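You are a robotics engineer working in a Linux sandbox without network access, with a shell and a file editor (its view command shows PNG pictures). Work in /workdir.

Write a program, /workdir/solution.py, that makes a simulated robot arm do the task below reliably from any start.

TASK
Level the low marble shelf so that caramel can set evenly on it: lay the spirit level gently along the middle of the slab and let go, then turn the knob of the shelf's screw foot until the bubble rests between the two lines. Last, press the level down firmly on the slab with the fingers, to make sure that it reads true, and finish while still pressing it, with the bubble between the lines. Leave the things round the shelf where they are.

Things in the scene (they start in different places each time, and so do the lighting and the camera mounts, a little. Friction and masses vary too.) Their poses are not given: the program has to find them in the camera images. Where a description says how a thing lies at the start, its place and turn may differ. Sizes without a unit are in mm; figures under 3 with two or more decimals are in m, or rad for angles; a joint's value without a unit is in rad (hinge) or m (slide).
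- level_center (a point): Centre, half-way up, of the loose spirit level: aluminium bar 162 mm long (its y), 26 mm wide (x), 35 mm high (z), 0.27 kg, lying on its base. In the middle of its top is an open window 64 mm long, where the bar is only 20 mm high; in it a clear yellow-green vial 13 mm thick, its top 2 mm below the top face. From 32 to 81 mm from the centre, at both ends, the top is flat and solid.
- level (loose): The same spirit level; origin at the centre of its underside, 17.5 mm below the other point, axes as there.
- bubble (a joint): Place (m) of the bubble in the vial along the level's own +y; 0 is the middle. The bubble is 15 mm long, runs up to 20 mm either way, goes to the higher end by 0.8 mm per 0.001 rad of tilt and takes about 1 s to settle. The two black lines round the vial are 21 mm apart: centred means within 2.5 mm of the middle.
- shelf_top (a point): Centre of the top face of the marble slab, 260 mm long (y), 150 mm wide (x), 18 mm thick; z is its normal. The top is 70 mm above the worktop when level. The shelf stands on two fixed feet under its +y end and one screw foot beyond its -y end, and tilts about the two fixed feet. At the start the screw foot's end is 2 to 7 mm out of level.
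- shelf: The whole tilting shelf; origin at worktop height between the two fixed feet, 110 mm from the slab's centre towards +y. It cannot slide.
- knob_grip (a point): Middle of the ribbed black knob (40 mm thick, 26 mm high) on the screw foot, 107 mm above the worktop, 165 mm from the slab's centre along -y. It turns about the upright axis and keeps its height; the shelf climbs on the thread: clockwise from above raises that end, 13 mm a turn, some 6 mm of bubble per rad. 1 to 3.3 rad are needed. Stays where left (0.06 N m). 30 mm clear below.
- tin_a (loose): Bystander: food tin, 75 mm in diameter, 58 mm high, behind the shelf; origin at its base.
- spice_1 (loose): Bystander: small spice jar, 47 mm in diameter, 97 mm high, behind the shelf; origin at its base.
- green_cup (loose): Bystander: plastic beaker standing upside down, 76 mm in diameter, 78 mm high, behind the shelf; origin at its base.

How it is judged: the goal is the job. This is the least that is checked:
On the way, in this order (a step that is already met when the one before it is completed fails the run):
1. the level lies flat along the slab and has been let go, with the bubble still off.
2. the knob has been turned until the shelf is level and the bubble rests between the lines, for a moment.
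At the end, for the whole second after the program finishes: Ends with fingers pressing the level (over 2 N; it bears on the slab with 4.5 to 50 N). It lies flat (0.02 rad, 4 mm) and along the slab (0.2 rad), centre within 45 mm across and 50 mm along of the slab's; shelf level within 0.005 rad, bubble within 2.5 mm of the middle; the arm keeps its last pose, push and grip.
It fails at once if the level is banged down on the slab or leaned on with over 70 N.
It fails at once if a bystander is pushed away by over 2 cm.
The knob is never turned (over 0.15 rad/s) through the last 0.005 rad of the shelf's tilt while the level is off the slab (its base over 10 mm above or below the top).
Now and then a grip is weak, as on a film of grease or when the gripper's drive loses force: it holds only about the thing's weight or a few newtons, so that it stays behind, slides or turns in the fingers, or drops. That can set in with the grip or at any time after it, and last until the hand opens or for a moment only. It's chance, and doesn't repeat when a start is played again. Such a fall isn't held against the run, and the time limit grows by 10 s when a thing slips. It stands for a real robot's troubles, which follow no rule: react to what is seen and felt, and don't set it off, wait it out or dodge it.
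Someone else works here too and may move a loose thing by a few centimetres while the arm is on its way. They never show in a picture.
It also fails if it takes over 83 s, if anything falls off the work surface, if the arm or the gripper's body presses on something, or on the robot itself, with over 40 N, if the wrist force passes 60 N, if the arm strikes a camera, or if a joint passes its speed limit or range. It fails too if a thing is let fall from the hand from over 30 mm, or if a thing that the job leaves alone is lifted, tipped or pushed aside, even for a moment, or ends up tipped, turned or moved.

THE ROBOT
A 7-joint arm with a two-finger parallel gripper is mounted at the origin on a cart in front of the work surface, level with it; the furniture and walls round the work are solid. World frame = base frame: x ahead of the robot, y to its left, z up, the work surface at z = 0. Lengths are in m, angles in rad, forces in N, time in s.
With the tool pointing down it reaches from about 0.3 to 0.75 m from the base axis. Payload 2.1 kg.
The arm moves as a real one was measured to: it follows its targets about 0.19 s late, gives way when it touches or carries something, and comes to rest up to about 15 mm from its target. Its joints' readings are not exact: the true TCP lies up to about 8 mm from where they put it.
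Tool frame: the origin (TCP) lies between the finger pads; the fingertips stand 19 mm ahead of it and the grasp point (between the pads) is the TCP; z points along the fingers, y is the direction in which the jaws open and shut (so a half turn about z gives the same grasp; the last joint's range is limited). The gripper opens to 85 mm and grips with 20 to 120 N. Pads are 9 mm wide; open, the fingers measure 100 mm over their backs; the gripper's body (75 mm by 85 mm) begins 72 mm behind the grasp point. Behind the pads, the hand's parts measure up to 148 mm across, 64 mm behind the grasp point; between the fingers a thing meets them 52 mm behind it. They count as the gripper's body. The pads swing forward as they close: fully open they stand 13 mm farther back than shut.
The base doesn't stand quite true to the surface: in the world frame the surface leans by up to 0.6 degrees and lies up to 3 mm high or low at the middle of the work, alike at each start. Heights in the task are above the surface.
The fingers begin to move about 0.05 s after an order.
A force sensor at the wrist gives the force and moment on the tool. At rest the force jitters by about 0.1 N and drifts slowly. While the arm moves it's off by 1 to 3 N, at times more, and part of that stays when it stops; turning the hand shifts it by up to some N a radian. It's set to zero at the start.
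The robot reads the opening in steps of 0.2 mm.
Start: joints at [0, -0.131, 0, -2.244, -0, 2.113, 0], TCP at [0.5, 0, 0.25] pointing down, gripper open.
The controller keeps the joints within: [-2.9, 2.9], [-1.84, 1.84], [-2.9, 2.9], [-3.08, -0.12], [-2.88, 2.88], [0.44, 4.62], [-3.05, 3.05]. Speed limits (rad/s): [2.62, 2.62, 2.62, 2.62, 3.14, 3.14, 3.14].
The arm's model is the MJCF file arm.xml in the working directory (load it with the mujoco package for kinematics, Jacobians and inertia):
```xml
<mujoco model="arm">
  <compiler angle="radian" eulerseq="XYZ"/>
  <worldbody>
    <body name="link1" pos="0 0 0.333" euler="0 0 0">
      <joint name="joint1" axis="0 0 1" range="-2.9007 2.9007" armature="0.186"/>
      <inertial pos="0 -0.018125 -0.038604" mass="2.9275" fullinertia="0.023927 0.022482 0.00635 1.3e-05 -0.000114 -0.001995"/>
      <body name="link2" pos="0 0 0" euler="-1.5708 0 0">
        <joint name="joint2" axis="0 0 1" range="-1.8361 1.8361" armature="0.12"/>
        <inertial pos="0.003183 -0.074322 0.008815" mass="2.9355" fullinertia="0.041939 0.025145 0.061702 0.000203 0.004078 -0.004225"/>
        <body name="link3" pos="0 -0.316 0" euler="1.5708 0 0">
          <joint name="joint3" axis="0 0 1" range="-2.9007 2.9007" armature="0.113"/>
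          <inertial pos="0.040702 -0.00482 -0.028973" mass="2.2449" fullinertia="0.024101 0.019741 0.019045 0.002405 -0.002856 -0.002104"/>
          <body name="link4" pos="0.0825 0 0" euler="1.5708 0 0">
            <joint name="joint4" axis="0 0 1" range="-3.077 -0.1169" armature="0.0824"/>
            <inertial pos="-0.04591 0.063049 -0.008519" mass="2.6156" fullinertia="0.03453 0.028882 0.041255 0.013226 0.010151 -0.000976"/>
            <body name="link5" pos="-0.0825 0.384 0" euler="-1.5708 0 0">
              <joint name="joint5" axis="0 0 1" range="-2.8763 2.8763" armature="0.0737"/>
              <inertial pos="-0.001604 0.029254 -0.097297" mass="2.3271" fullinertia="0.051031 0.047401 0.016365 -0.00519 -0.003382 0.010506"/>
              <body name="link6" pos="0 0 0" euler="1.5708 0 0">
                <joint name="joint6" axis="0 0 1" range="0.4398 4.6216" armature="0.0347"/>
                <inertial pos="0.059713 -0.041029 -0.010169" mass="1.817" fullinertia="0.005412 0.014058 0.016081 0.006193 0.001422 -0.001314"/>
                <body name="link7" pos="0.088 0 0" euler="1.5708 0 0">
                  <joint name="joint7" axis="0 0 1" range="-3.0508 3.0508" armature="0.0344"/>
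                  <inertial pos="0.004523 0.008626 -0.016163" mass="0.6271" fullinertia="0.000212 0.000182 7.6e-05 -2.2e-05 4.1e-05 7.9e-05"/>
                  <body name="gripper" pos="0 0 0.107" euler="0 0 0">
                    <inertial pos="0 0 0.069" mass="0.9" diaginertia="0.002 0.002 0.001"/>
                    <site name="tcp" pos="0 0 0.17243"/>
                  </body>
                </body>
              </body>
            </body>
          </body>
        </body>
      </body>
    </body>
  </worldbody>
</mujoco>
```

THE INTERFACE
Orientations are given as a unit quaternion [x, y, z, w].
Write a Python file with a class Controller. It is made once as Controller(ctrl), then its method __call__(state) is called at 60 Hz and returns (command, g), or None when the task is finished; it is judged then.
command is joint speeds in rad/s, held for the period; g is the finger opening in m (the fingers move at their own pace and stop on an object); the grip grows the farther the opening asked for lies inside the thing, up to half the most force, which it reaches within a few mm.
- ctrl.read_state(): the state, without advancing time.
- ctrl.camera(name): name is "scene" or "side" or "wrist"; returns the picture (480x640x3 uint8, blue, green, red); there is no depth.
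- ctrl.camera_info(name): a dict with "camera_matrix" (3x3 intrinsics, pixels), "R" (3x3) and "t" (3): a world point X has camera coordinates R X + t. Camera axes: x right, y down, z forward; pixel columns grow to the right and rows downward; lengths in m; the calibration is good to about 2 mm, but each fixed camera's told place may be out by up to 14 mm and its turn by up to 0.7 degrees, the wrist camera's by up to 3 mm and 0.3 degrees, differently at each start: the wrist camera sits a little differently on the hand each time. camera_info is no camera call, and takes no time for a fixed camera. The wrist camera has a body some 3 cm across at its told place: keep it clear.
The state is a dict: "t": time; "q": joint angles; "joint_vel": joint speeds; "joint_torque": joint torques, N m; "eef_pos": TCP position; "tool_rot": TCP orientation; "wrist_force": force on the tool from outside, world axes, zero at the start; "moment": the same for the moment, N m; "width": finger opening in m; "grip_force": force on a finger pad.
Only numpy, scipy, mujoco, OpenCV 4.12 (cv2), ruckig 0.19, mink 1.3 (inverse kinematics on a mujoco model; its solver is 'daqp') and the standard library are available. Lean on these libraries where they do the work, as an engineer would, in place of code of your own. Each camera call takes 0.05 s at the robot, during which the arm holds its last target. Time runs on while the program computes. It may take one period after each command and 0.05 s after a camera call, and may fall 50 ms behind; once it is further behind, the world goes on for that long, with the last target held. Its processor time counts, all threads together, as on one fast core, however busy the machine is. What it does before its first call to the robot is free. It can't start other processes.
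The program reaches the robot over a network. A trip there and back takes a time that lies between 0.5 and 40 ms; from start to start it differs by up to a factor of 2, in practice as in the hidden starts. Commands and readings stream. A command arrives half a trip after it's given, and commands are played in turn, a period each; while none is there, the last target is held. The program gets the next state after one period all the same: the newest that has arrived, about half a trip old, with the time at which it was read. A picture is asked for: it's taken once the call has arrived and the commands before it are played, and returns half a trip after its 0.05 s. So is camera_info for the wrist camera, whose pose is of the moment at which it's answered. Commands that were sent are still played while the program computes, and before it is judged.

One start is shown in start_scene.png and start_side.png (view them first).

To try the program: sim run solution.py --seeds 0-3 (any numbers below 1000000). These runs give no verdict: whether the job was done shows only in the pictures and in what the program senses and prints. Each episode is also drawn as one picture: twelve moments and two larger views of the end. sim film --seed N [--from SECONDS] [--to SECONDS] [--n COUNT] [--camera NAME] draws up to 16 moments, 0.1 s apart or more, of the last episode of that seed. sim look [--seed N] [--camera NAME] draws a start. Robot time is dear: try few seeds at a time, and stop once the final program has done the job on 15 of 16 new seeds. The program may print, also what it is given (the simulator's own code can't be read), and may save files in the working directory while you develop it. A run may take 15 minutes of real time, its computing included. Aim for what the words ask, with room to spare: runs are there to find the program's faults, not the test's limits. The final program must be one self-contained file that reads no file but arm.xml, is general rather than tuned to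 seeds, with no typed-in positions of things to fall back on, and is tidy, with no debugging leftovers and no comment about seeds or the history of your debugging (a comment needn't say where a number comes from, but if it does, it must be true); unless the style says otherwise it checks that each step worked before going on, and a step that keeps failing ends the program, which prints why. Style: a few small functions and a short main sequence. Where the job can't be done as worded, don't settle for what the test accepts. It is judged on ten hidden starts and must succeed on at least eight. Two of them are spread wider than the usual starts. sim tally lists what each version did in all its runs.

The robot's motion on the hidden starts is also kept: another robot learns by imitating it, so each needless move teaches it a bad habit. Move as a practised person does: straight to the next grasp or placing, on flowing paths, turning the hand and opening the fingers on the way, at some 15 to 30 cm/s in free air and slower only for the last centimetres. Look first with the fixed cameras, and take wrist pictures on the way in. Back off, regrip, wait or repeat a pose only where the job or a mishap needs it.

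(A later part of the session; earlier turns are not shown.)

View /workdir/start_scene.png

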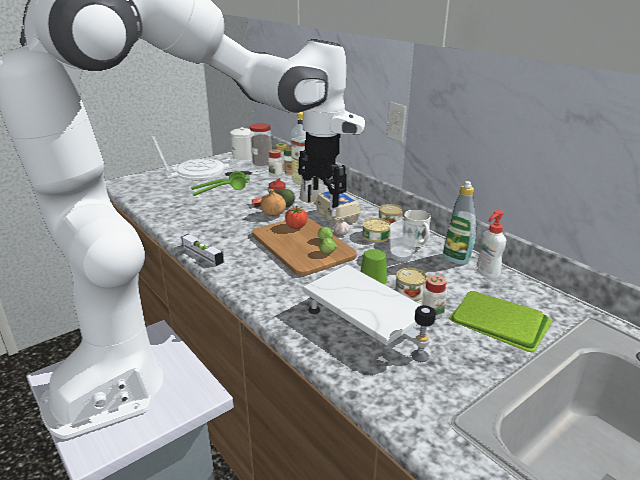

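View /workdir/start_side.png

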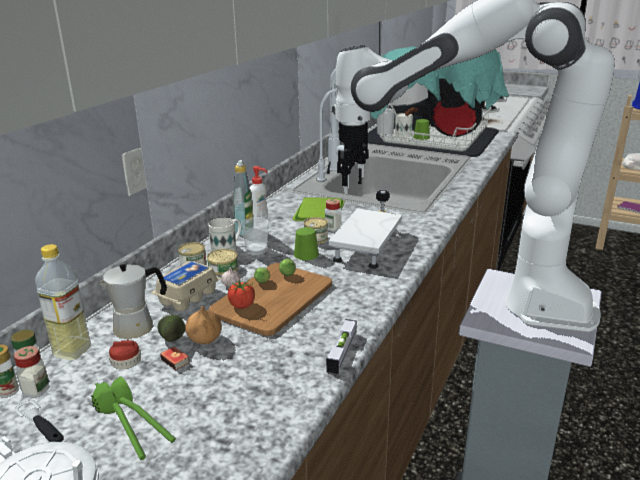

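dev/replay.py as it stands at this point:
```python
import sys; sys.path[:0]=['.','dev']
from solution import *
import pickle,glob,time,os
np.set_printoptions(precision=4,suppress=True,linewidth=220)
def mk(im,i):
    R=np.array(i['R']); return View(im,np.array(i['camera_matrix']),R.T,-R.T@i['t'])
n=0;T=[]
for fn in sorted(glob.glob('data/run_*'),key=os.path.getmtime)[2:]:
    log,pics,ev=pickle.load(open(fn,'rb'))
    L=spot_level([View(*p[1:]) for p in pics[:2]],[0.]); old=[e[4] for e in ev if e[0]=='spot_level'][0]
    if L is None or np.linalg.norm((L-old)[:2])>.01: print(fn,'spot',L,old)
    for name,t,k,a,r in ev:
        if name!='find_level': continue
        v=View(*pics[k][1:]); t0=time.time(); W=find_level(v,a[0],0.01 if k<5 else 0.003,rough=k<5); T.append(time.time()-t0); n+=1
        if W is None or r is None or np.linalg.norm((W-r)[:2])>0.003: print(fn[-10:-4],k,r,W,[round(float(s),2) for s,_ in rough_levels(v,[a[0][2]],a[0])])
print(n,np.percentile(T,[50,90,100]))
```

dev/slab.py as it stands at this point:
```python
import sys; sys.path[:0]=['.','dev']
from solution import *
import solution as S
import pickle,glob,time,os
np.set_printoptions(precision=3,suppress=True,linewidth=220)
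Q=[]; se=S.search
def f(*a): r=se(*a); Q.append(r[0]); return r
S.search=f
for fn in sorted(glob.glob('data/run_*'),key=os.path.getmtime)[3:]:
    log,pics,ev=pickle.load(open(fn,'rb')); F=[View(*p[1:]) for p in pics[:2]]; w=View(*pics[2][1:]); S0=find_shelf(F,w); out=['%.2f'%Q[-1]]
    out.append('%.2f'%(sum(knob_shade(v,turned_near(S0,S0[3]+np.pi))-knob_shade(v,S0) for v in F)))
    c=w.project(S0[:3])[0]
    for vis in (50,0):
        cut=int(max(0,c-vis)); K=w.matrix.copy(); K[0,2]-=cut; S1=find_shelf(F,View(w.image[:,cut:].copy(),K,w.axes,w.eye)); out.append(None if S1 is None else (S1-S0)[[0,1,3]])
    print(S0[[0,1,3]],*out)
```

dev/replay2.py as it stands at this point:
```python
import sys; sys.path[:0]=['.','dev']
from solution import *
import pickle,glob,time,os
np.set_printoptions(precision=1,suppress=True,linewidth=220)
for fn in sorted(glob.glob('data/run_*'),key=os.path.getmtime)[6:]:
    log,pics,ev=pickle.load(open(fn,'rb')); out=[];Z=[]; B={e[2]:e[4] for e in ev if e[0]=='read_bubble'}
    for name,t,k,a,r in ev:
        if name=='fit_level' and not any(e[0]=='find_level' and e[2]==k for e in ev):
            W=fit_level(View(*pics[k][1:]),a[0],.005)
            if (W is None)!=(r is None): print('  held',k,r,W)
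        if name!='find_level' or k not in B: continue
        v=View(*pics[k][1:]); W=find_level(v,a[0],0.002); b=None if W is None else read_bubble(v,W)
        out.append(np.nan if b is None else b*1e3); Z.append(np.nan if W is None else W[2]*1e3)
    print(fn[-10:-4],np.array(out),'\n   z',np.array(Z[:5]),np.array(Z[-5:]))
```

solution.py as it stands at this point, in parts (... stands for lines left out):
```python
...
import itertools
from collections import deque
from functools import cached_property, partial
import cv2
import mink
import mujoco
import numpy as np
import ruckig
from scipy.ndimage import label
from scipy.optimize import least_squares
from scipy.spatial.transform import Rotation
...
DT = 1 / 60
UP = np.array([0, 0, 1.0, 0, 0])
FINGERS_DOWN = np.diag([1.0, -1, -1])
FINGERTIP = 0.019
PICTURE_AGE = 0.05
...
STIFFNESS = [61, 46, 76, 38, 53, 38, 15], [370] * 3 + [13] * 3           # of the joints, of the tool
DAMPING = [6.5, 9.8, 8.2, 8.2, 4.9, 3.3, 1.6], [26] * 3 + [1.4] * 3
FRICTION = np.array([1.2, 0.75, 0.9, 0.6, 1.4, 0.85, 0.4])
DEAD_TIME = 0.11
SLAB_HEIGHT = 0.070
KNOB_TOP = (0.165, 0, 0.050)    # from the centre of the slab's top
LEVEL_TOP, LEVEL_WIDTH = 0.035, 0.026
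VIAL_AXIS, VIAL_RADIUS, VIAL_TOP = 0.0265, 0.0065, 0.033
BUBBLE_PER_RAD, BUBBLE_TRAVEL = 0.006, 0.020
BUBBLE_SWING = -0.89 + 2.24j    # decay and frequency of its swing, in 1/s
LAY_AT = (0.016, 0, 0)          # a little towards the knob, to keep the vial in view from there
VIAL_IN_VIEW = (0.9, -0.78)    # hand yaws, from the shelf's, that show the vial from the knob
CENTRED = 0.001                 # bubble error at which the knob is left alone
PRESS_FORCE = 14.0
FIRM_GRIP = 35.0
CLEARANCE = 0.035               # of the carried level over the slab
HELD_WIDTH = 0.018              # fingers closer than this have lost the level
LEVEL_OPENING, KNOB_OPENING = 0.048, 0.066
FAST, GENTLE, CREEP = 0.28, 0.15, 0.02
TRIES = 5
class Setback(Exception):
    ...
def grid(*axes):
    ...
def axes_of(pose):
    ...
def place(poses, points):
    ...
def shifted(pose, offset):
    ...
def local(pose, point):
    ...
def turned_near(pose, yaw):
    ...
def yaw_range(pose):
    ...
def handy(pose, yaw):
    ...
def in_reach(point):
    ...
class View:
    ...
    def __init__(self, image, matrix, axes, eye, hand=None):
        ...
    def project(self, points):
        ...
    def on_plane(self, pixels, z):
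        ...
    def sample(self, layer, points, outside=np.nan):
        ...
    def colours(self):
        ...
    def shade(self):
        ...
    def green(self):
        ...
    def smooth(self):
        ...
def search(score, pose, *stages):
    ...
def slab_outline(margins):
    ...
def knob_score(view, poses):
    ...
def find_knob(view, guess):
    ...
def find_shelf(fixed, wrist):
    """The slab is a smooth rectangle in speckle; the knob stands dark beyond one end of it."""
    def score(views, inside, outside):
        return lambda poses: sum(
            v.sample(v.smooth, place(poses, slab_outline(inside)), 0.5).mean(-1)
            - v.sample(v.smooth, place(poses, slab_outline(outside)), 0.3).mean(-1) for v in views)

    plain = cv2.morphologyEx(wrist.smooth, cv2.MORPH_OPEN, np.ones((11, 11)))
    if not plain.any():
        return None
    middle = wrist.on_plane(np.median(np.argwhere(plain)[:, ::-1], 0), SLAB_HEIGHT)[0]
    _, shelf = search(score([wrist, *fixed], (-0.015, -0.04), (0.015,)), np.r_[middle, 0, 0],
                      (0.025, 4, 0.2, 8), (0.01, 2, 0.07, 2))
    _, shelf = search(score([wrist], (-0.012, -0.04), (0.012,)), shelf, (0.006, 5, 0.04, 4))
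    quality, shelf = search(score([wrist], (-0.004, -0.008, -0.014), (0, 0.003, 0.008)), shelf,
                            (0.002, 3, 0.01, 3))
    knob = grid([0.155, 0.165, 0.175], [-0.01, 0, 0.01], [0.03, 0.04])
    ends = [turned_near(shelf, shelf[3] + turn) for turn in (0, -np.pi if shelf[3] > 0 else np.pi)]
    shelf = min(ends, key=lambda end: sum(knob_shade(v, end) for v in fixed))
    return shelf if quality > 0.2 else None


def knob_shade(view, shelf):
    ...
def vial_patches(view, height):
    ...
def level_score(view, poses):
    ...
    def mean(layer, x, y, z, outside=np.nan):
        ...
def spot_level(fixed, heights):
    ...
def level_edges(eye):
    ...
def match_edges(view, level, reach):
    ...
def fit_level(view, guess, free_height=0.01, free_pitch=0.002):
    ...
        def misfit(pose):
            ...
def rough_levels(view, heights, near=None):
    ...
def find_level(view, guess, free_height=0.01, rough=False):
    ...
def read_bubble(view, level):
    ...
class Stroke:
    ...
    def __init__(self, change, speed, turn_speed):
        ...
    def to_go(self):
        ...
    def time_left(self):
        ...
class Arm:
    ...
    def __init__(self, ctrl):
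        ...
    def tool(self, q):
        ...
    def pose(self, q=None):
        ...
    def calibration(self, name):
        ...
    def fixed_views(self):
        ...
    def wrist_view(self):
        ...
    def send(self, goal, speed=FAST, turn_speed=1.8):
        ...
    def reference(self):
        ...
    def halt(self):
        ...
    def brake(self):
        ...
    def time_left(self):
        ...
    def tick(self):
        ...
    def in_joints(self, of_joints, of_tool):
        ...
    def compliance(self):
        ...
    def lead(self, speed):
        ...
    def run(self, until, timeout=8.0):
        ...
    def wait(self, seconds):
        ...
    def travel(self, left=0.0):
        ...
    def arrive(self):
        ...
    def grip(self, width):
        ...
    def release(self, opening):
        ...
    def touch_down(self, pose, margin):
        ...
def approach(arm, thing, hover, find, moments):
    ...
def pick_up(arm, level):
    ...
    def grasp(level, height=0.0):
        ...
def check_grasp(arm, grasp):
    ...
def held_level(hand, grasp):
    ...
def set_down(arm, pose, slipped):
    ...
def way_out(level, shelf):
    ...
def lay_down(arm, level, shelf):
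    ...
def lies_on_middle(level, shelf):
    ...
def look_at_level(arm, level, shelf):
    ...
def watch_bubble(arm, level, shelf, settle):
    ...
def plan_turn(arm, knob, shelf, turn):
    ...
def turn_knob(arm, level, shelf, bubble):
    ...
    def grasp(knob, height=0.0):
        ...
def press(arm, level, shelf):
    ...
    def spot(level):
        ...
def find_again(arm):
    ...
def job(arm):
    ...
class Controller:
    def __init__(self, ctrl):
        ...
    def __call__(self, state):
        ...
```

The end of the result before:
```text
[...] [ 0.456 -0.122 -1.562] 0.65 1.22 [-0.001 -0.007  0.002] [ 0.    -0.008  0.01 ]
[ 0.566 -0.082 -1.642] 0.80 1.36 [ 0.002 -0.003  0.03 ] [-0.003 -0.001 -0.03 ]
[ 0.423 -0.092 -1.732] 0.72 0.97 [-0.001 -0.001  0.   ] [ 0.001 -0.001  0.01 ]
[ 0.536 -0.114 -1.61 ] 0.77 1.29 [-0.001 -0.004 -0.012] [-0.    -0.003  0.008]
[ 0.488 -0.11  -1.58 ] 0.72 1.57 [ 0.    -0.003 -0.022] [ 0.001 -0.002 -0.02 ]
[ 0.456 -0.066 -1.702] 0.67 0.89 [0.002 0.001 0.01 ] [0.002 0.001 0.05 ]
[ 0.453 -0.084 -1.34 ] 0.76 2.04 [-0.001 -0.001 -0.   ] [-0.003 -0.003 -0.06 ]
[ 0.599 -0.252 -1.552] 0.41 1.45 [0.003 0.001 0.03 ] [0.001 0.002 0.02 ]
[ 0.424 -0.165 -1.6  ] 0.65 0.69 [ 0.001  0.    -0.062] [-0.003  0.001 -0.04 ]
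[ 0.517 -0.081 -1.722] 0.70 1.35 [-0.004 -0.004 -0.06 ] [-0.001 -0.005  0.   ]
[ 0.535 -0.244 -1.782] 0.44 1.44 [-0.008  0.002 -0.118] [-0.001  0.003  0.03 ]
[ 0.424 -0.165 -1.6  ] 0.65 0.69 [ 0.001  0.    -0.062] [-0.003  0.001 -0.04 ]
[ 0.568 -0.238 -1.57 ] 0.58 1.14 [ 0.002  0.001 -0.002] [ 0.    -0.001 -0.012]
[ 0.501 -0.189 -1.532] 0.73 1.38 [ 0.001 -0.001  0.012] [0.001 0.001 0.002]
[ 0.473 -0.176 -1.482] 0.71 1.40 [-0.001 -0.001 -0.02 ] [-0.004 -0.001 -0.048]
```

```bash
cd /workdir; sed -i 's/\[:395\]/[:378]/; s/^                            (0.002, 3, 0.01, 3))/                            (0.004, 2, 0.025, 5), (0.0015, 2, 0.008, 2))/; s/shelf, (0.006, 5, 0.04, 4))/shelf, (0.008, 4, 0.05, 3))/' solution.py
sed -i 's/View(\*pics\[k\]\[1:\])/View(pics[k][1][:378],*pics[k][2:])/' dev/replay2.py dev/replay.py;  OMP_NUM_THREADS=1 python dev/replay2.py | grep -A1 -E "981806|held|nan"; OMP_NUM_THREADS=1 python dev/replay.py; python dev/slab.py; cat solution.py
```

```text
  held 6 None [ 0.4  0.2  0.   1.1 -0. ]
484822 [-15.8 -12.5 -10.1  -1.4   0.8   1.6   1.2   0.6  -0.2  -0.4  -0.2  -0.3  -0.4  -0.4] 
--
  held 9 [ 0.4  0.   0.1  1.5 -0. ] None
142916 [-14.8 -12.  -10.2   9.2  10.9  11.3  10.9   2.1  -0.2  -1.   -0.8  -0.1   0.6   0.8   0.9   0.5   0.1   0.1] 
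--
981806 [-16.3 -12.9 -10.8   5.    6.5   6.9   6.2   2.7   0.9  -0.3  -0.5  -0.1   0.5   0.6  -0.1  -0.1  -0.3] 
   z [64.9 64.  63.9 64.5 64.7] [63.6 64.5 64.9 65.1 65.3]
948887 26 [ 0.5041 -0.2108  0.0592 -1.532  -0.0003] [ 0.5069 -0.2151  0.0662 -1.5272  0.0001] [0.39]
322828 24 None [ 0.4763 -0.1493  0.0666 -1.5905  0.0001] [0.8, 0.04]
692028 3 None [0.4047 0.3905 0.     1.1346 0.    ] [0.75, 0.71]
692028 4 None None []
082477 4 None [ 0.4381  0.3405 -0.003   0.8432 -0.    ] [0.59]
082477 9 [ 0.4839  0.2291 -0.0002  0.9924 -0.0001] [ 0.4893  0.2363 -0.0058  0.887  -0.1806] [0.95]
142916 3 None [0.4129 0.2521 0.     0.7979 0.    ] [1.23, 1.05]
142916 4 None [ 0.4181  0.257  -0.0023  0.8188 -0.0001] [0.58, 0.46]
142916 16 [ 0.4579 -0.0853  0.065  -1.3366 -0.    ] [ 0.4607 -0.0978  0.0669 -1.3368 -0.0003] [0.61]
937896 3 None [0.4104 0.4191 0.     0.9706 0.    ] [0.8, 0.74]
937896 4 None [ 0.4128  0.4191 -0.0015  0.9696 -0.0002] [0.8, 0.4]
496 [0.0179 0.0308 0.0713]
[ 0.48  -0.136 -1.595] 0.91 1.33 [ 0.002 -0.001  0.017] [ 0.    -0.003 -0.002]
[ 0.428 -0.066 -1.657] 0.62 1.32 [ 0.002 -0.003  0.026] [ 0.002 -0.004  0.037]
[ 0.444 -0.122 -1.713] 0.67 0.93 [ 0.003 -0.006  0.024] [-0.003 -0.005 -0.049]
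[ 0.44  -0.204 -1.68 ] 0.63 1.03 [ 0.001 -0.001  0.004] [ 0.004 -0.     0.026]
[ 0.451 -0.184 -1.432] 0.64 0.75 [-0.001 -0.001 -0.007] [-0.002 -0.002 -0.024]
[ 0.446 -0.096 -1.434] 0.64 0.50 [-0.001 -0.006 -0.038] [-0.003 -0.006  0.008]
[ 0.501 -0.077 -1.412] 0.64 1.38 [-0.003 -0.004 -0.024] [-0.003 -0.004 -0.024]
[ 0.502 -0.1   -1.492] 0.85 1.88 [-0.001 -0.002  0.005] [-0.002 -0.001 -0.015]
[ 0.455 -0.124 -1.537] 0.65 1.21 [ 0.001 -0.006 -0.016] [ 0.001 -0.005  0.   ]
[ 0.566 -0.083 -1.642] 0.80 1.36 [ 0.    -0.001  0.008] [-0.    -0.002  0.009]
[ 0.423 -0.092 -1.734] 0.73 0.96 [ 0.003 -0.002  0.031] [ 0.    -0.001  0.003]
[ 0.536 -0.114 -1.611] 0.76 1.30 [-0.001 -0.006  0.006] [ 0.    -0.005  0.006]
[ 0.488 -0.11  -1.595] 0.78 1.57 [ 0.    -0.002 -0.018] [-0.001 -0.003 -0.016]
[ 0.457 -0.063 -1.701] 0.69 0.86 [ 0.001 -0.004  0.009] [-0.004 -0.003 -0.045]
[ 0.453 -0.082 -1.347] 0.79 2.04 [-0.001 -0.001 -0.003] [-0.    -0.002  0.002]
[ 0.602 -0.25  -1.508] 0.50 1.47 [ 0.     0.    -0.009] [-0.003  0.001 -0.025]
[ 0.422 -0.164 -1.605] 0.65 0.70 [ 0.001 -0.001 -0.006] [-0.    -0.    -0.024]
[ 0.516 -0.081 -1.726] 0.71 1.34 [ 0.    -0.004  0.005] [-0.    -0.005  0.002]
[ 0.537 -0.239 -1.712] 0.57 1.52 [ 0.    -0.001 -0.008] [-0.001 -0.001 -0.02 ]
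[ 0.422 -0.164 -1.605] 0.65 0.70 [ 0.001 -0.001 -0.006] [-0.    -0.    -0.024]
[ 0.568 -0.239 -1.575] 0.59 1.15 [ 0.001 -0.    -0.002] [ 0.    -0.    -0.003]
[ 0.501 -0.189 -1.539] 0.75 1.39 [ 0.001 -0.001  0.005] [-0.    -0.001 -0.002]
[ 0.473 -0.175 -1.497] 0.73 1.39 [-0.    -0.002  0.   ] [-0.001 -0.001  0.006]
"""Level a marble shelf: lay the spirit level on it, turn the screw foot, press the level down.

A pose is [x, y, z, yaw, pitch]. Its x axis runs along the level, along the slab towards the
knob, and, for the hand, across the jaws away from the camera. Steps that take time are
generators that yield one command per control period.
"""
import itertools
from collections import deque
from functools import cached_property, partial

import cv2
import mink
import mujoco
import numpy as np
import ruckig
from scipy.ndimage import label
from scipy.optimize import least_squares
from scipy.spatial.transform import Rotation

cv2.setNumThreads(1)

DT = 1 / 60
UP = np.array([0, 0, 1.0, 0, 0])
FINGERS_DOWN = np.diag([1.0, -1, -1])
FINGERTIP = 0.019
PICTURE_AGE = 0.05

# The arm's response to its targets, fitted to recorded motion.
STIFFNESS = [61, 46, 76, 38, 53, 38, 15], [370] * 3 + [13] * 3           # of the joints, of the tool
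DAMPING = [6.5, 9.8, 8.2, 8.2, 4.9, 3.3, 1.6], [26] * 3 + [1.4] * 3
FRICTION = np.array([1.2, 0.75, 0.9, 0.6, 1.4, 0.85, 0.4])
DEAD_TIME = 0.11

SLAB_HEIGHT = 0.070
KNOB_TOP = (0.165, 0, 0.050)    # from the centre of the slab's top
LEVEL_TOP, LEVEL_WIDTH = 0.035, 0.026
VIAL_AXIS, VIAL_RADIUS, VIAL_TOP = 0.0265, 0.0065, 0.033
BUBBLE_PER_RAD, BUBBLE_TRAVEL = 0.006, 0.020
BUBBLE_SWING = -0.89 + 2.24j    # decay and frequency of its swing, in 1/s

LAY_AT = (0.016, 0, 0)          # a little towards the knob, to keep the vial in view from there
VIAL_IN_VIEW = (0.9, -0.78)    # hand yaws, from the shelf's, that show the vial from the knob
CENTRED = 0.001                 # bubble error at which the knob is left alone
PRESS_FORCE = 14.0
FIRM_GRIP = 35.0
CLEARANCE = 0.035               # of the carried level over the slab
HELD_WIDTH = 0.018              # fingers closer than this have lost the level
LEVEL_OPENING, KNOB_OPENING = 0.048, 0.066
FAST, GENTLE, CREEP = 0.28, 0.15, 0.02
TRIES = 5


class Setback(Exception):
    """A step did not work; the job goes on from a fresh look."""


# ---------------------------------------------------------------- geometry

def grid(*axes):
    return np.stack(np.meshgrid(*axes, indexing="ij"), -1).reshape(-1, len(axes)).astype(float)


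def axes_of(pose):
    return Rotation.from_euler("ZY", pose[3:]).as_matrix()


def place(poses, points):
    """World positions (..., n, 3) of a thing's points (n, 3) for its poses (..., 5)."""
    poses = poses[..., None, :]
    x, y, z = np.reshape(points, (-1, 3)).T
    cos, sin = np.cos(poses[..., 3:]), np.sin(poses[..., 3:])
    x, z = cos[..., 1] * x + sin[..., 1] * z, cos[..., 1] * z - sin[..., 1] * x
    x, y = cos[..., 0] * x - sin[..., 0] * y, sin[..., 0] * x + cos[..., 0] * y
    return poses[..., :3] + np.stack([x, y, z], -1)


def shifted(pose, offset):
    return np.r_[place(pose, offset)[0], pose[3:]]


def local(pose, point):
    return axes_of(pose).T @ (point[:3] - pose[:3])


def turned_near(pose, yaw):
    """The pose, turned by the half turns that bring it nearest to this yaw."""
    halves = round((yaw - pose[3]) / np.pi)
    return np.r_[pose[:3], pose[3] + halves * np.pi, pose[4] * (-1) ** halves]


def yaw_range(pose):
    """The hand yaws that the last joint allows at this place."""
    return np.arctan2(pose[1], pose[0]) + np.array([-2.9, 2.9])


def handy(pose, yaw):
    """The pose or its half turn, whichever the hand can take and is nearer to this yaw."""
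    return turned_near(pose, np.clip(yaw, *(yaw_range(pose) + [np.pi / 2, -np.pi / 2])))


def in_reach(point):
    return point[0] > 0.15 and np.hypot(point[0], point[1]) < 0.8


# ---------------------------------------------------------------- pictures

class View:
    """A picture with its camera, and the layers that tell the things in it apart."""

    def __init__(self, image, matrix, axes, eye, hand=None):
        self.image, self.matrix, self.axes, self.eye, self.hand = image, matrix, axes, eye, hand

    def project(self, points):
        p = (points - self.eye) @ (self.axes @ self.matrix.T)
        return p[..., :2] / np.maximum(p[..., 2:], 1e-3)

    def on_plane(self, pixels, z):
        pixels = np.reshape(pixels, (-1, 2))
        rays = np.c_[pixels, np.ones(len(pixels))] @ np.linalg.inv(self.axes @ self.matrix.T)
        return self.eye + rays * (z - self.eye[2]) / rays[:, 2:]

    def sample(self, layer, points, outside=np.nan):
        pixels = self.project(points).astype(np.float32)
        values = cv2.remap(layer, pixels.reshape(-1, *pixels.shape[-2:]), None,
                           cv2.INTER_LINEAR, borderValue=outside)
        return values.reshape(pixels.shape[:-1])

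    @cached_property
    def colours(self):
        return [c.astype(np.float32) for c in cv2.split(self.image)]

    @cached_property
    def shade(self):
        """Log brightness, in which contrast is the same in light and in shadow."""
        return cv2.log(cv2.cvtColor(self.image, cv2.COLOR_BGR2GRAY).astype(np.float32) + 20)

    @cached_property
    def green(self):
        b, g, r = self.colours
        return np.clip(np.minimum(4 * (g - b) / (g + 10) - 0.3, 16 * (g - r) / (g + 10) + 0.5), 0, 1)

    @cached_property
    def smooth(self):
        """Plain, colourless surface, as the marble is and the speckled worktop is not."""
        b, g, r = self.colours
        rough = cv2.morphologyEx(cv2.GaussianBlur(self.shade, (0, 0), 0.8), cv2.MORPH_GRADIENT,
                                 np.ones((3, 3)))
        return np.float32((rough < 0.028) & (abs(g - b) + abs(r - g) < 0.3 * g) & (g > 50))


def search(score, pose, *stages):
    """Coarse-to-fine grid search in x, y and yaw; a stage is (step, count, yaw step, count)."""
    for step, n, yaw_step, m in stages:
        shifts = step * np.arange(-n, n + 1)
        poses = pose + grid(shifts, shifts, [0], yaw_step * np.arange(-m, m + 1), [0])
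        scores = score(poses)
        pose = poses[scores.argmax()]
    return scores.max(), pose


def slab_outline(margins):
    return np.vstack([part for m in margins for part in (
        grid(np.linspace(-0.12, 0.12, 11), [-0.075 - m, 0.075 + m], [0]),
        grid([-0.13 - m, 0.13 + m], np.linspace(-0.066, 0.066, 9), [0]))])


def knob_score(view, poses):
    """Contrast of the knob's grey cap with the black ring round it; poses are of its top."""
    angles = np.linspace(0, 2 * np.pi, 12, endpoint=False)
    circle = np.c_[np.cos(angles), np.sin(angles), 0 * angles]
    cap, ring = (view.sample(view.shade, place(poses, np.vstack([r * circle for r in radii])))
                 for radii in ((0.004, 0.0075), (0.0095, 0.016)))
    return np.nan_to_num(cap.mean(-1) - ring.mean(-1) - cap.std(-1) - ring.std(-1), nan=-1)


def find_knob(view, guess):
    score, knob = search(lambda poses: knob_score(view, poses), guess,
                         (0.003, 10, 0, 0), (0.0007, 4, 0, 0))
    return knob if score > 0.15 else None


def find_shelf(fixed, wrist):
    """The slab is a smooth rectangle in speckle; the knob stands dark beyond one end of it."""
    def score(views, inside, outside):
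        return lambda poses: sum(
            v.sample(v.smooth, place(poses, slab_outline(inside)), 0.5).mean(-1)
            - v.sample(v.smooth, place(poses, slab_outline(outside)), 0.3).mean(-1) for v in views)

    plain = cv2.morphologyEx(wrist.smooth, cv2.MORPH_OPEN, np.ones((11, 11)))
    if not plain.any():
        return None
    middle = wrist.on_plane(np.median(np.argwhere(plain)[:, ::-1], 0), SLAB_HEIGHT)[0]
    _, shelf = search(score([wrist, *fixed], (-0.015, -0.04), (0.015,)), np.r_[middle, 0, 0],
                      (0.025, 4, 0.2, 8), (0.01, 2, 0.07, 2))
    _, shelf = search(score([wrist], (-0.012, -0.04), (0.012,)), shelf, (0.008, 4, 0.05, 3))
    quality, shelf = search(score([wrist], (-0.004, -0.008, -0.014), (0, 0.003, 0.008)), shelf,
                            (0.004, 2, 0.025, 5), (0.0015, 2, 0.008, 2))
    knob = grid([0.155, 0.165, 0.175], [-0.01, 0, 0.01], [0.03, 0.04])
    ends = [turned_near(shelf, shelf[3] + turn) for turn in (0, -np.pi if shelf[3] > 0 else np.pi)]
    shelf = min(ends, key=lambda end: sum(knob_shade(v, end) for v in fixed))
    return shelf if quality > 0.2 else None


def knob_shade(view, shelf):
    """Brightness of the darkest knob-sized patch near where this shelf's knob would be."""
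    near = place(shelf, grid(*(c + np.linspace(-0.035, 0.035, 8) for c in KNOB_TOP)))
    return view.sample(cv2.blur(view.shade, (11, 11)), near, 6.0).min()


def vial_patches(view, height):
    """Rough poses of the level for the vial-shaped green patches, if it lies at this height."""
    mask = cv2.morphologyEx(np.uint8(view.green > 0.5), cv2.MORPH_CLOSE, np.ones((5, 5)))
    for contour in cv2.findContours(mask, cv2.RETR_EXTERNAL, cv2.CHAIN_APPROX_SIMPLE)[0]:
        points = view.on_plane(contour, height + VIAL_AXIS)
        centre, sides, angle = cv2.minAreaRect(np.float32(points[:, :2]))
        if 0.015 < max(sides) < 0.09 and min(sides) < 0.035 and in_reach(centre):
            yield np.r_[centre, height, np.radians(angle + 90 * (sides[0] < sides[1])), 0]


def level_score(view, poses):
    """A green vial, no green round it, and end caps darker than the top."""
    def mean(layer, x, y, z, outside=np.nan):
        return view.sample(layer, place(poses, grid(x, y, [z])), outside).mean(-1)

    vial = mean(view.green, [-0.023, -0.019, -0.014, 0.014, 0.019, 0.023], [0], 0.028, 0)
    around = (mean(view.green, [-0.055, -0.042, 0.042, 0.055], [0], LEVEL_TOP, 0)
              + mean(view.green, [-0.02, 0, 0.02], [-0.022, 0.022], 0.028, 0))
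    caps = [mean(view.shade, [0.062 * end, 0.072 * end], [0], LEVEL_TOP)
            - mean(view.shade, [0.080 * end], [-0.008, 0, 0.008], 0.033) for end in (-1, 1)]
    return vial * np.clip(1 - around, 0, 1) * (0.3 + np.clip(np.nan_to_num(caps), 0, 1).mean(0))


def spot_level(fixed, heights):
    """Rough pose of the level from the fixed cameras, preferring what both of them see."""
    seen = [[search(lambda poses: level_score(view, poses), patch,
                    (0.006, 2, 0.13, 12), (0.002, 2, 0.03, 3))
             for height in heights for patch in vial_patches(view, height)] for view in fixed]
    options = seen[0] + seen[1]
    for (score_a, a), (score_b, b) in itertools.product(*seen):
        b = turned_near(b, a[3])
        apart = np.linalg.norm(a[:3] - b[:3])
        if apart < 0.08 and abs(a[3] - b[3]) < 0.4 and a[2] == b[2]:
            options.append((score_a + score_b - 2 * apart, (a + b) / 2))
    score, level = max(options, key=lambda option: option[0], default=(0, None))
    return level if score > 0.35 else None


def level_edges(eye):
    """Edge points seen from this eye point: their kinds, places, and ways across and along.

    Going across, the vial's outline loses its green, caps turn dark, and lines are dark for a moment.
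    """
    x, y = np.eye(3)[:2]
    rim = np.cross(x, eye - [0, 0, VIAL_AXIS])
    rim /= np.linalg.norm(rim)
    edges = []
    for end in (-1, 1):
        edges += [("vial", (s, 0, VIAL_AXIS) + end * VIAL_RADIUS * rim, end * rim, x)
                  for s in np.linspace(-0.021, 0.021, 8)]
        edges += [("line", (0.0105 * end, s, VIAL_TOP), x, y) for s in np.linspace(-0.0015, 0.0015, 5)]
        edges += [("cap", (0.077 * end, s, LEVEL_TOP), end * x, y) for s in np.linspace(-0.009, 0.009, 5)]
        edges += [("cap side", (s * end, 0.0136 * side, LEVEL_TOP), -side * y, x)
                  for s in (0.078, 0.079, 0.080) for side in (-1, 1) if side * eye[1] < LEVEL_WIDTH / 2]
    return map(np.array, zip(*edges))


def match_edges(view, level, reach):
    """Look for each edge within reach; gives kinds, model points, pixels found and edge normals."""
    kinds, points, across, along = level_edges(local(level, view.eye))
    steps = np.arange(-reach - 0.001, reach + 0.001, 0.0002)[:, None, None]
    paths = place(level, points + steps * across).reshape(len(steps), -1, 3)
< truncated lines 315-496 >
...ry if t >= self.state["t"] - DEAD_TIME) - self.state["q"]
        if self.wanted_force is None:
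            gain = 3.0 / (1 + 10 * speed @ speed)
            self.trim = np.clip(self.trim + gain * DT * error, -0.04, 0.04)
            self.ahead += 0.5 * (self.lead(speed) - self.ahead)
        self.speed = speed * (self.wanted_force is None)
        target = self.plan.q + self.ahead + self.trim
        command = np.clip((target - self.target) / DT, -2.4, 2.4)
        self.target = self.target + command * DT
        return command, self.opening

    def in_joints(self, of_joints, of_tool):
        """The stiffness or damping in joint space that has these two parts."""
        jacobian = self.plan.get_frame_jacobian("tcp", "site")
        return np.diag(of_joints) + jacobian.T @ np.diag(of_tool) @ jacobian

    def compliance(self):
        """How far a force moves the TCP from its target, in world axes."""
        jacobian = axes_of(self.goal) @ FINGERS_DOWN @ self.plan.get_frame_jacobian("tcp", "site")[:3]
        return jacobian @ np.linalg.solve(self.in_joints(*STIFFNESS), jacobian.T)

    def lead(self, speed):
        """How far the joint targets must be ahead to overcome inertia, damping and friction."""
        torque = (self.plan.get_inertia_matrix() @ np.clip((speed - self.speed) / DT, -4, 4)
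                  + self.in_joints(*DAMPING) @ speed + 0.8 * FRICTION * np.tanh(speed / 0.02))
        return np.linalg.solve(self.in_joints(*STIFFNESS), torque)

    def run(self, until, timeout=8.0):
        """Go on until the condition holds; tells whether it did so in time."""
        end = self.state["t"] + timeout
        while not until():
            if self.state["t"] >= end:
                return False
            yield self.tick()
            if self.holding and self.state["width"] < HELD_WIDTH:
                raise Setback("the level slipped out of the fingers")
            if np.linalg.norm(self.force) > 20 and self.force @ (self.goal - self.reference())[:3] < 0:
                self.halt()
                raise Setback("the hand ran into something")
        return True

    def wait(self, seconds):
        yield from self.run(lambda: False, seconds)

    def travel(self, left=0.0):
        """Go on until the strokes have this many seconds left."""
        yield from self.run(lambda: self.time_left() <= left)

    def arrive(self):
        yield from self.travel()
        yield from self.run(lambda: np.linalg.norm(self.pose()[:3] - self.goal[:3]) < 0.002, 0.6)

    def grip(self, width):
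        """Close on a thing of this width, giving way to it; a grip that feels weak is taken anew."""
        for _ in range(3):
            self.opening, self.wanted_force = width - 0.012, self.force.copy()
            firm = yield from self.run(lambda: self.state["grip_force"] > FIRM_GRIP, 0.7)
            if abs(self.state["width"] - width) > 0.007:
                break
            if firm:
                return
            yield from self.release(width + 0.02)
        raise Setback("the fingers get no firm grip")

    def release(self, opening):
        self.opening, self.holding = opening, False
        yield from self.run(lambda: self.state["width"] > opening - 0.008, 0.7)
        self.wanted_force = None

    def touch_down(self, pose, margin):
        """Come down towards the pose, creeping within the margin, until something is felt.

        Gives the force that was read just before the touch.
        """
        self.send(pose + margin * UP, GENTLE)
        yield from self.travel(0.15)
        self.send(pose - 0.020 * UP, CREEP)
        yield from self.wait(0.25)
        tare = self.force.copy()
        touched = yield from self.run(lambda: self.force[2] - tare[2] > 2.5, self.time_left() + 0.3)
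        self.halt()
        if not touched:
            raise Setback("felt nothing under the hand")
        return tare


# ---------------------------------------------------------------- the job

def approach(arm, thing, hover, find, moments):
    """Head for the hover pose of a thing, correcting it from pictures at these seconds to go."""
    arm.send(hover(thing))
    found = False
    for left in moments + (0.0,):
        if left == 0.0 and found:
            break
        yield from arm.travel(left)
        if (seen := find(arm.wrist_view(), thing)) is not None:
            thing, found = seen, True
            arm.send(hover(thing))
    if not found:
        raise Setback("the wrist camera does not show what the hand came for")
    return thing


def pick_up(arm, level):
    """Grasp the level across its middle."""
    def grasp(level, height=0.0):
        return np.r_[level[:2], level[2] + FINGERTIP + 0.004 + height, level[3], 0]

    level = handy(level, arm.goal[3] - 0.4)
    arm.opening = LEVEL_OPENING
    level = yield from approach(arm, level, partial(grasp, height=0.095),
                                partial(find_level, rough=True), (0.75, 0.3))
    arm.send(grasp(level), GENTLE)
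    yield from arm.run(lambda: arm.pose()[2] < grasp(level, 0.072)[2])
    seen = find_level(arm.wrist_view(), level, free_height=0.005)
    if seen is None:
        raise Setback("lost sight of the level")
    if np.linalg.norm(seen[:2] - level[:2]) > 0.012:
        arm.halt()
        arm.send(np.r_[seen[:2], arm.goal[2], seen[3], 0])
        yield from arm.travel(0.1)
    arm.send(grasp(seen), GENTLE)
    yield from arm.arrive()
    yield from arm.grip(LEVEL_WIDTH)
    arm.wanted_force, arm.holding = None, True
    return seen


def check_grasp(arm, grasp):
    """See how the level sits in the fingers; None if it has slipped or the grip feels weak.

    A grasp is the hand's pose in the level's frame.
    """
    view = arm.wrist_view()
    expected = held_level(view.hand, grasp)
    level = fit_level(view, expected, free_height=0.005)
    if level is None or abs(local(expected, level)).max() > 0.005 or arm.state["grip_force"] < FIRM_GRIP:
        return None
    return np.r_[local(level, view.hand)[:2], grasp[2], view.hand[3] - level[3], 0]


def held_level(hand, grasp):
    return shifted(hand - grasp * [0, 0, 0, 1, 0], -grasp[:3])


def set_down(arm, pose, slipped):
    """Lower the held level until it bears, and let go. One that has slipped is pushed flat first."""
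    tare = yield from arm.touch_down(pose, 0.03 if slipped else 0.010)
    if slipped:
        arm.wanted_force = np.array([0, 0, 13.0])
        yield from arm.run(lambda: arm.force[2] > 11, 3.0)
        arm.wanted_force = np.zeros(3)
        yield from arm.run(lambda: arm.force[2] < 2, 2.0)
    else:
        arm.wanted_force = tare + [0, 0, 4]
        yield from arm.wait(0.15)
    yield from arm.release(LEVEL_OPENING)


def way_out(level, shelf):
    """The shift that draws a level out from under the slab's edge, if it has got there."""
    half = np.array([0.13, 0.075]) + 0.022
    centre = local(shelf, level)
    depths = half - [abs(local(shelf, p)[:2]) for p in place(level, grid(np.linspace(-0.081, 0.081, 9), [0], [0]))]
    under = depths[(depths > 0).all(1)]
    if centre[2] > -0.04 or not len(under):
        return np.zeros(5)
    axis = np.argmax(abs(centre[:2]) - half)
    return np.r_[axes_of(shelf)[:, axis] * np.sign(centre[axis]) * under[:, axis].max(), 0, 0]


def lay_down(arm, level, shelf):
    """Carry the held level to the middle of the slab, set it down gently, let go and rise."""
    origin = arm.goal + way_out(level, shelf)
    grasp = np.r_[local(level, arm.pose()), 0, 0]
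    spot = handy(shifted(shelf, LAY_AT), origin[3] - 0.5)
    if np.any(origin != arm.goal):
        arm.send(origin + 0.003 * UP, GENTLE)
        yield from arm.travel(0.1)
    arm.send(np.r_[origin[:2], spot[2] + grasp[2] + CLEARANCE, origin[3:]])
    yield from arm.travel(0.45)
    grasp = check_grasp(arm, grasp)
    if grasp is None:
        yield from arm.brake()
        yield from set_down(arm, origin, slipped=True)
        raise Setback("the grip on the level is weak")

    hand = shifted(spot, grasp[:3]) + grasp * [0, 0, 0, 1, 0]
    arm.send(hand + CLEARANCE * UP)
    yield from arm.travel(0.4)
    slipped = check_grasp(arm, grasp) is None
    yield from set_down(arm, hand, slipped)
    arm.send(arm.goal + 0.075 * UP)
    if slipped:
        yield from arm.travel()
    return held_level(arm.pose() if not slipped else hand, grasp) * [1, 1, 1, 1, 0]


def lies_on_middle(level, shelf):
    along, across, up = abs(local(shelf, level))
    askew = abs(turned_near(level, shelf[3])[3] - shelf[3])
    return along < 0.04 and across < 0.025 and up < 0.018 and askew < 0.12


def look_at_level(arm, level, shelf):
    """Check that the level lies along the slab; gives it and the bubble's place towards the knob."""
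    view = arm.wrist_view()
    level = find_level(view, turned_near(level, shelf[3]), free_height=0.002)
    if level is None or not lies_on_middle(level, shelf):
        raise Setback("the level is not seen along the middle of the slab")
    bubble = read_bubble(view, level)
    if bubble is None:
        raise Setback("the bubble is not seen")
    return level, bubble


def watch_bubble(arm, level, shelf, settle):
    """Work out from the bubble's damped swing where it will rest; gives the level and that place.

    With settle, a bubble near the middle is watched until its swing has died down.
    """
    times, levels, places = [], [], []
    for _ in range(15):
        level, bubble = look_at_level(arm, level, shelf)
        times.append(arm.state["t"])
        levels.append(level)
        places.append(bubble)
        if len(times) >= 3 + settle:
            swing = np.exp(BUBBLE_SWING * (np.array(times) - times[-1]))
            rest, *size = np.linalg.lstsq(np.c_[np.ones(len(times)), swing.real, swing.imag], places)[0]
            if not settle or abs(rest) > 0.003 or np.hypot(*size) < 0.0012:
                return np.median(levels, 0), np.clip(rest, -BUBBLE_TRAVEL, BUBBLE_TRAVEL)
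        yield from arm.wait(0.3)
    raise Setback("the bubble does not come to rest")


def plan_turn(arm, knob, shelf, turn):
    """Hand yaws for gripping and for ending the turn, such that the vial is in view at the end."""
    low, high = yaw_range(knob)
    ends = [shelf[3] + yaw for yaw in VIAL_IN_VIEW]
    plans = [(np.clip(end - turn, low, high), end) for end in ends]
    return min(plans, key=lambda p: 10 * abs(p[1] - p[0] - turn) + abs(p[0] - arm.goal[3]))


def turn_knob(arm, level, shelf, bubble):
    """Turn the knob until the bubble rests in the middle, taking a new grip if it falls short."""
    def grasp(knob, height=0.0):
        return np.r_[knob[:2], knob[2] - 0.005 + height, start, 0]

    knob = shifted(np.r_[shelf[:2], level[2], shelf[3:]], KNOB_TOP)
    start, end = plan_turn(arm, knob, shelf, bubble / BUBBLE_PER_RAD)
    arm.opening = KNOB_OPENING
    knob = yield from approach(arm, knob, partial(grasp, height=0.055), find_knob, (0.3,))
    arm.send(grasp(knob), GENTLE)

    for _ in range(TRIES):
        yield from arm.arrive()
        yield from arm.grip(0.040)
        yaw = end
        for _ in range(3):
            arm.send(np.r_[arm.goal[:3], yaw, 0], turn_speed=1.5)
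            yield from arm.travel()
            yield from arm.wait(0.2)
            _, bubble = yield from watch_bubble(arm, level, shelf, settle=True)
            yaw += bubble / BUBBLE_PER_RAD
            if abs(bubble) <= CENTRED or abs(yaw - end) > 0.45:
                break
        yield from arm.release(KNOB_OPENING)
        if abs(bubble) <= CENTRED:
            arm.send(arm.goal + 0.045 * UP)
            yield from arm.travel(0.25)
            return
        print(f"the bubble is still {1000 * bubble:.1f} mm off: taking a new grip")
        start, end = plan_turn(arm, knob, shelf, bubble / BUBBLE_PER_RAD)
        arm.send(grasp(knob))
    raise Setback("turning the knob does not centre the bubble")


def press(arm, level, shelf):
    """Press on the level's solid end with shut fingers, and check the bubble under the load."""
    def spot(level):
        return np.r_[place(level, (0.054, 0, LEVEL_TOP + FINGERTIP))[0], arm.goal[3], 0]

    arm.send(spot(level) + 0.035 * UP)
    yield from arm.wait(0.25)
    arm.opening = 0.0
    yield from arm.travel(0.35)
    level, _ = look_at_level(arm, level, shelf)
    arm.send(spot(level) + 0.035 * UP)
    yield from arm.travel(0.4)
    tare = yield from arm.touch_down(spot(level), 0.007)
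    arm.wanted_force = tare + [0, 0, PRESS_FORCE]
    if not (yield from arm.run(lambda: arm.force[2] - tare[2] > PRESS_FORCE - 2, 3.0)):
        raise Setback("the press does not build up")
    _, bubble = yield from watch_bubble(arm, level, shelf, settle=True)
    if abs(bubble) > 2 * CENTRED:
        raise Setback("the bubble is off under the press")
    print(f"done: pressing with {arm.force[2] - tare[2]:.1f} N, bubble {1000 * bubble:+.1f} mm off")


def find_again(arm):
    """After a setback: let go without dropping anything, rise, and find the level afresh."""
    yield from arm.brake()
    if arm.holding and arm.state["width"] > HELD_WIDTH:
        yield from arm.touch_down(np.r_[arm.goal[:2], FINGERTIP, arm.goal[3:]], arm.goal[2] - FINGERTIP)
    yield from arm.release(max(arm.opening + 0.025, LEVEL_OPENING) if arm.opening else 0.0)
    arm.send(np.r_[arm.goal[:2], max(arm.goal[2], 0.19), arm.goal[3], 0])
    yield from arm.travel()
    yield from arm.wait(0.15)
    view = arm.wrist_view()
    for _, start in rough_levels(view, [0, SLAB_HEIGHT / 2, SLAB_HEIGHT]):
        if (level := fit_level(view, start, free_height=0.02, free_pitch=0.05)) is not None:
            return level
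    return spot_level(arm.fixed_views(), [0.0, SLAB_HEIGHT])


def job(arm):
    fixed = arm.fixed_views()
    shelf, level = find_shelf(fixed, arm.wrist_view()), spot_level(fixed, [0.0])
    for attempt in range(TRIES):
        try:
            if attempt:
                level = yield from find_again(arm)
            if shelf is None or level is None:
                print("stopping: cannot find the", "shelf" if shelf is None else "level")
                return
            if not lies_on_middle(level, shelf):
                level = yield from pick_up(arm, level)
                level = yield from lay_down(arm, level, shelf)
            level, bubble = yield from watch_bubble(arm, level, shelf, settle=False)
            if abs(bubble) > CENTRED:
                yield from turn_knob(arm, level, shelf, bubble)
            yield from press(arm, level, shelf)
            return
        except Setback as why:
            print(f"setback at {arm.state['t']:.1f} s: {why}")
    print("stopping: too many setbacks")


class Controller:
    def __init__(self, ctrl):
        self.ctrl, self.arm, self.steps = ctrl, None, None

    def __call__(self, state):
        if self.arm is None:
            self.arm = Arm(self.ctrl)
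            self.steps = job(self.arm)
        self.arm.state = state
        return next(self.steps, None)
```

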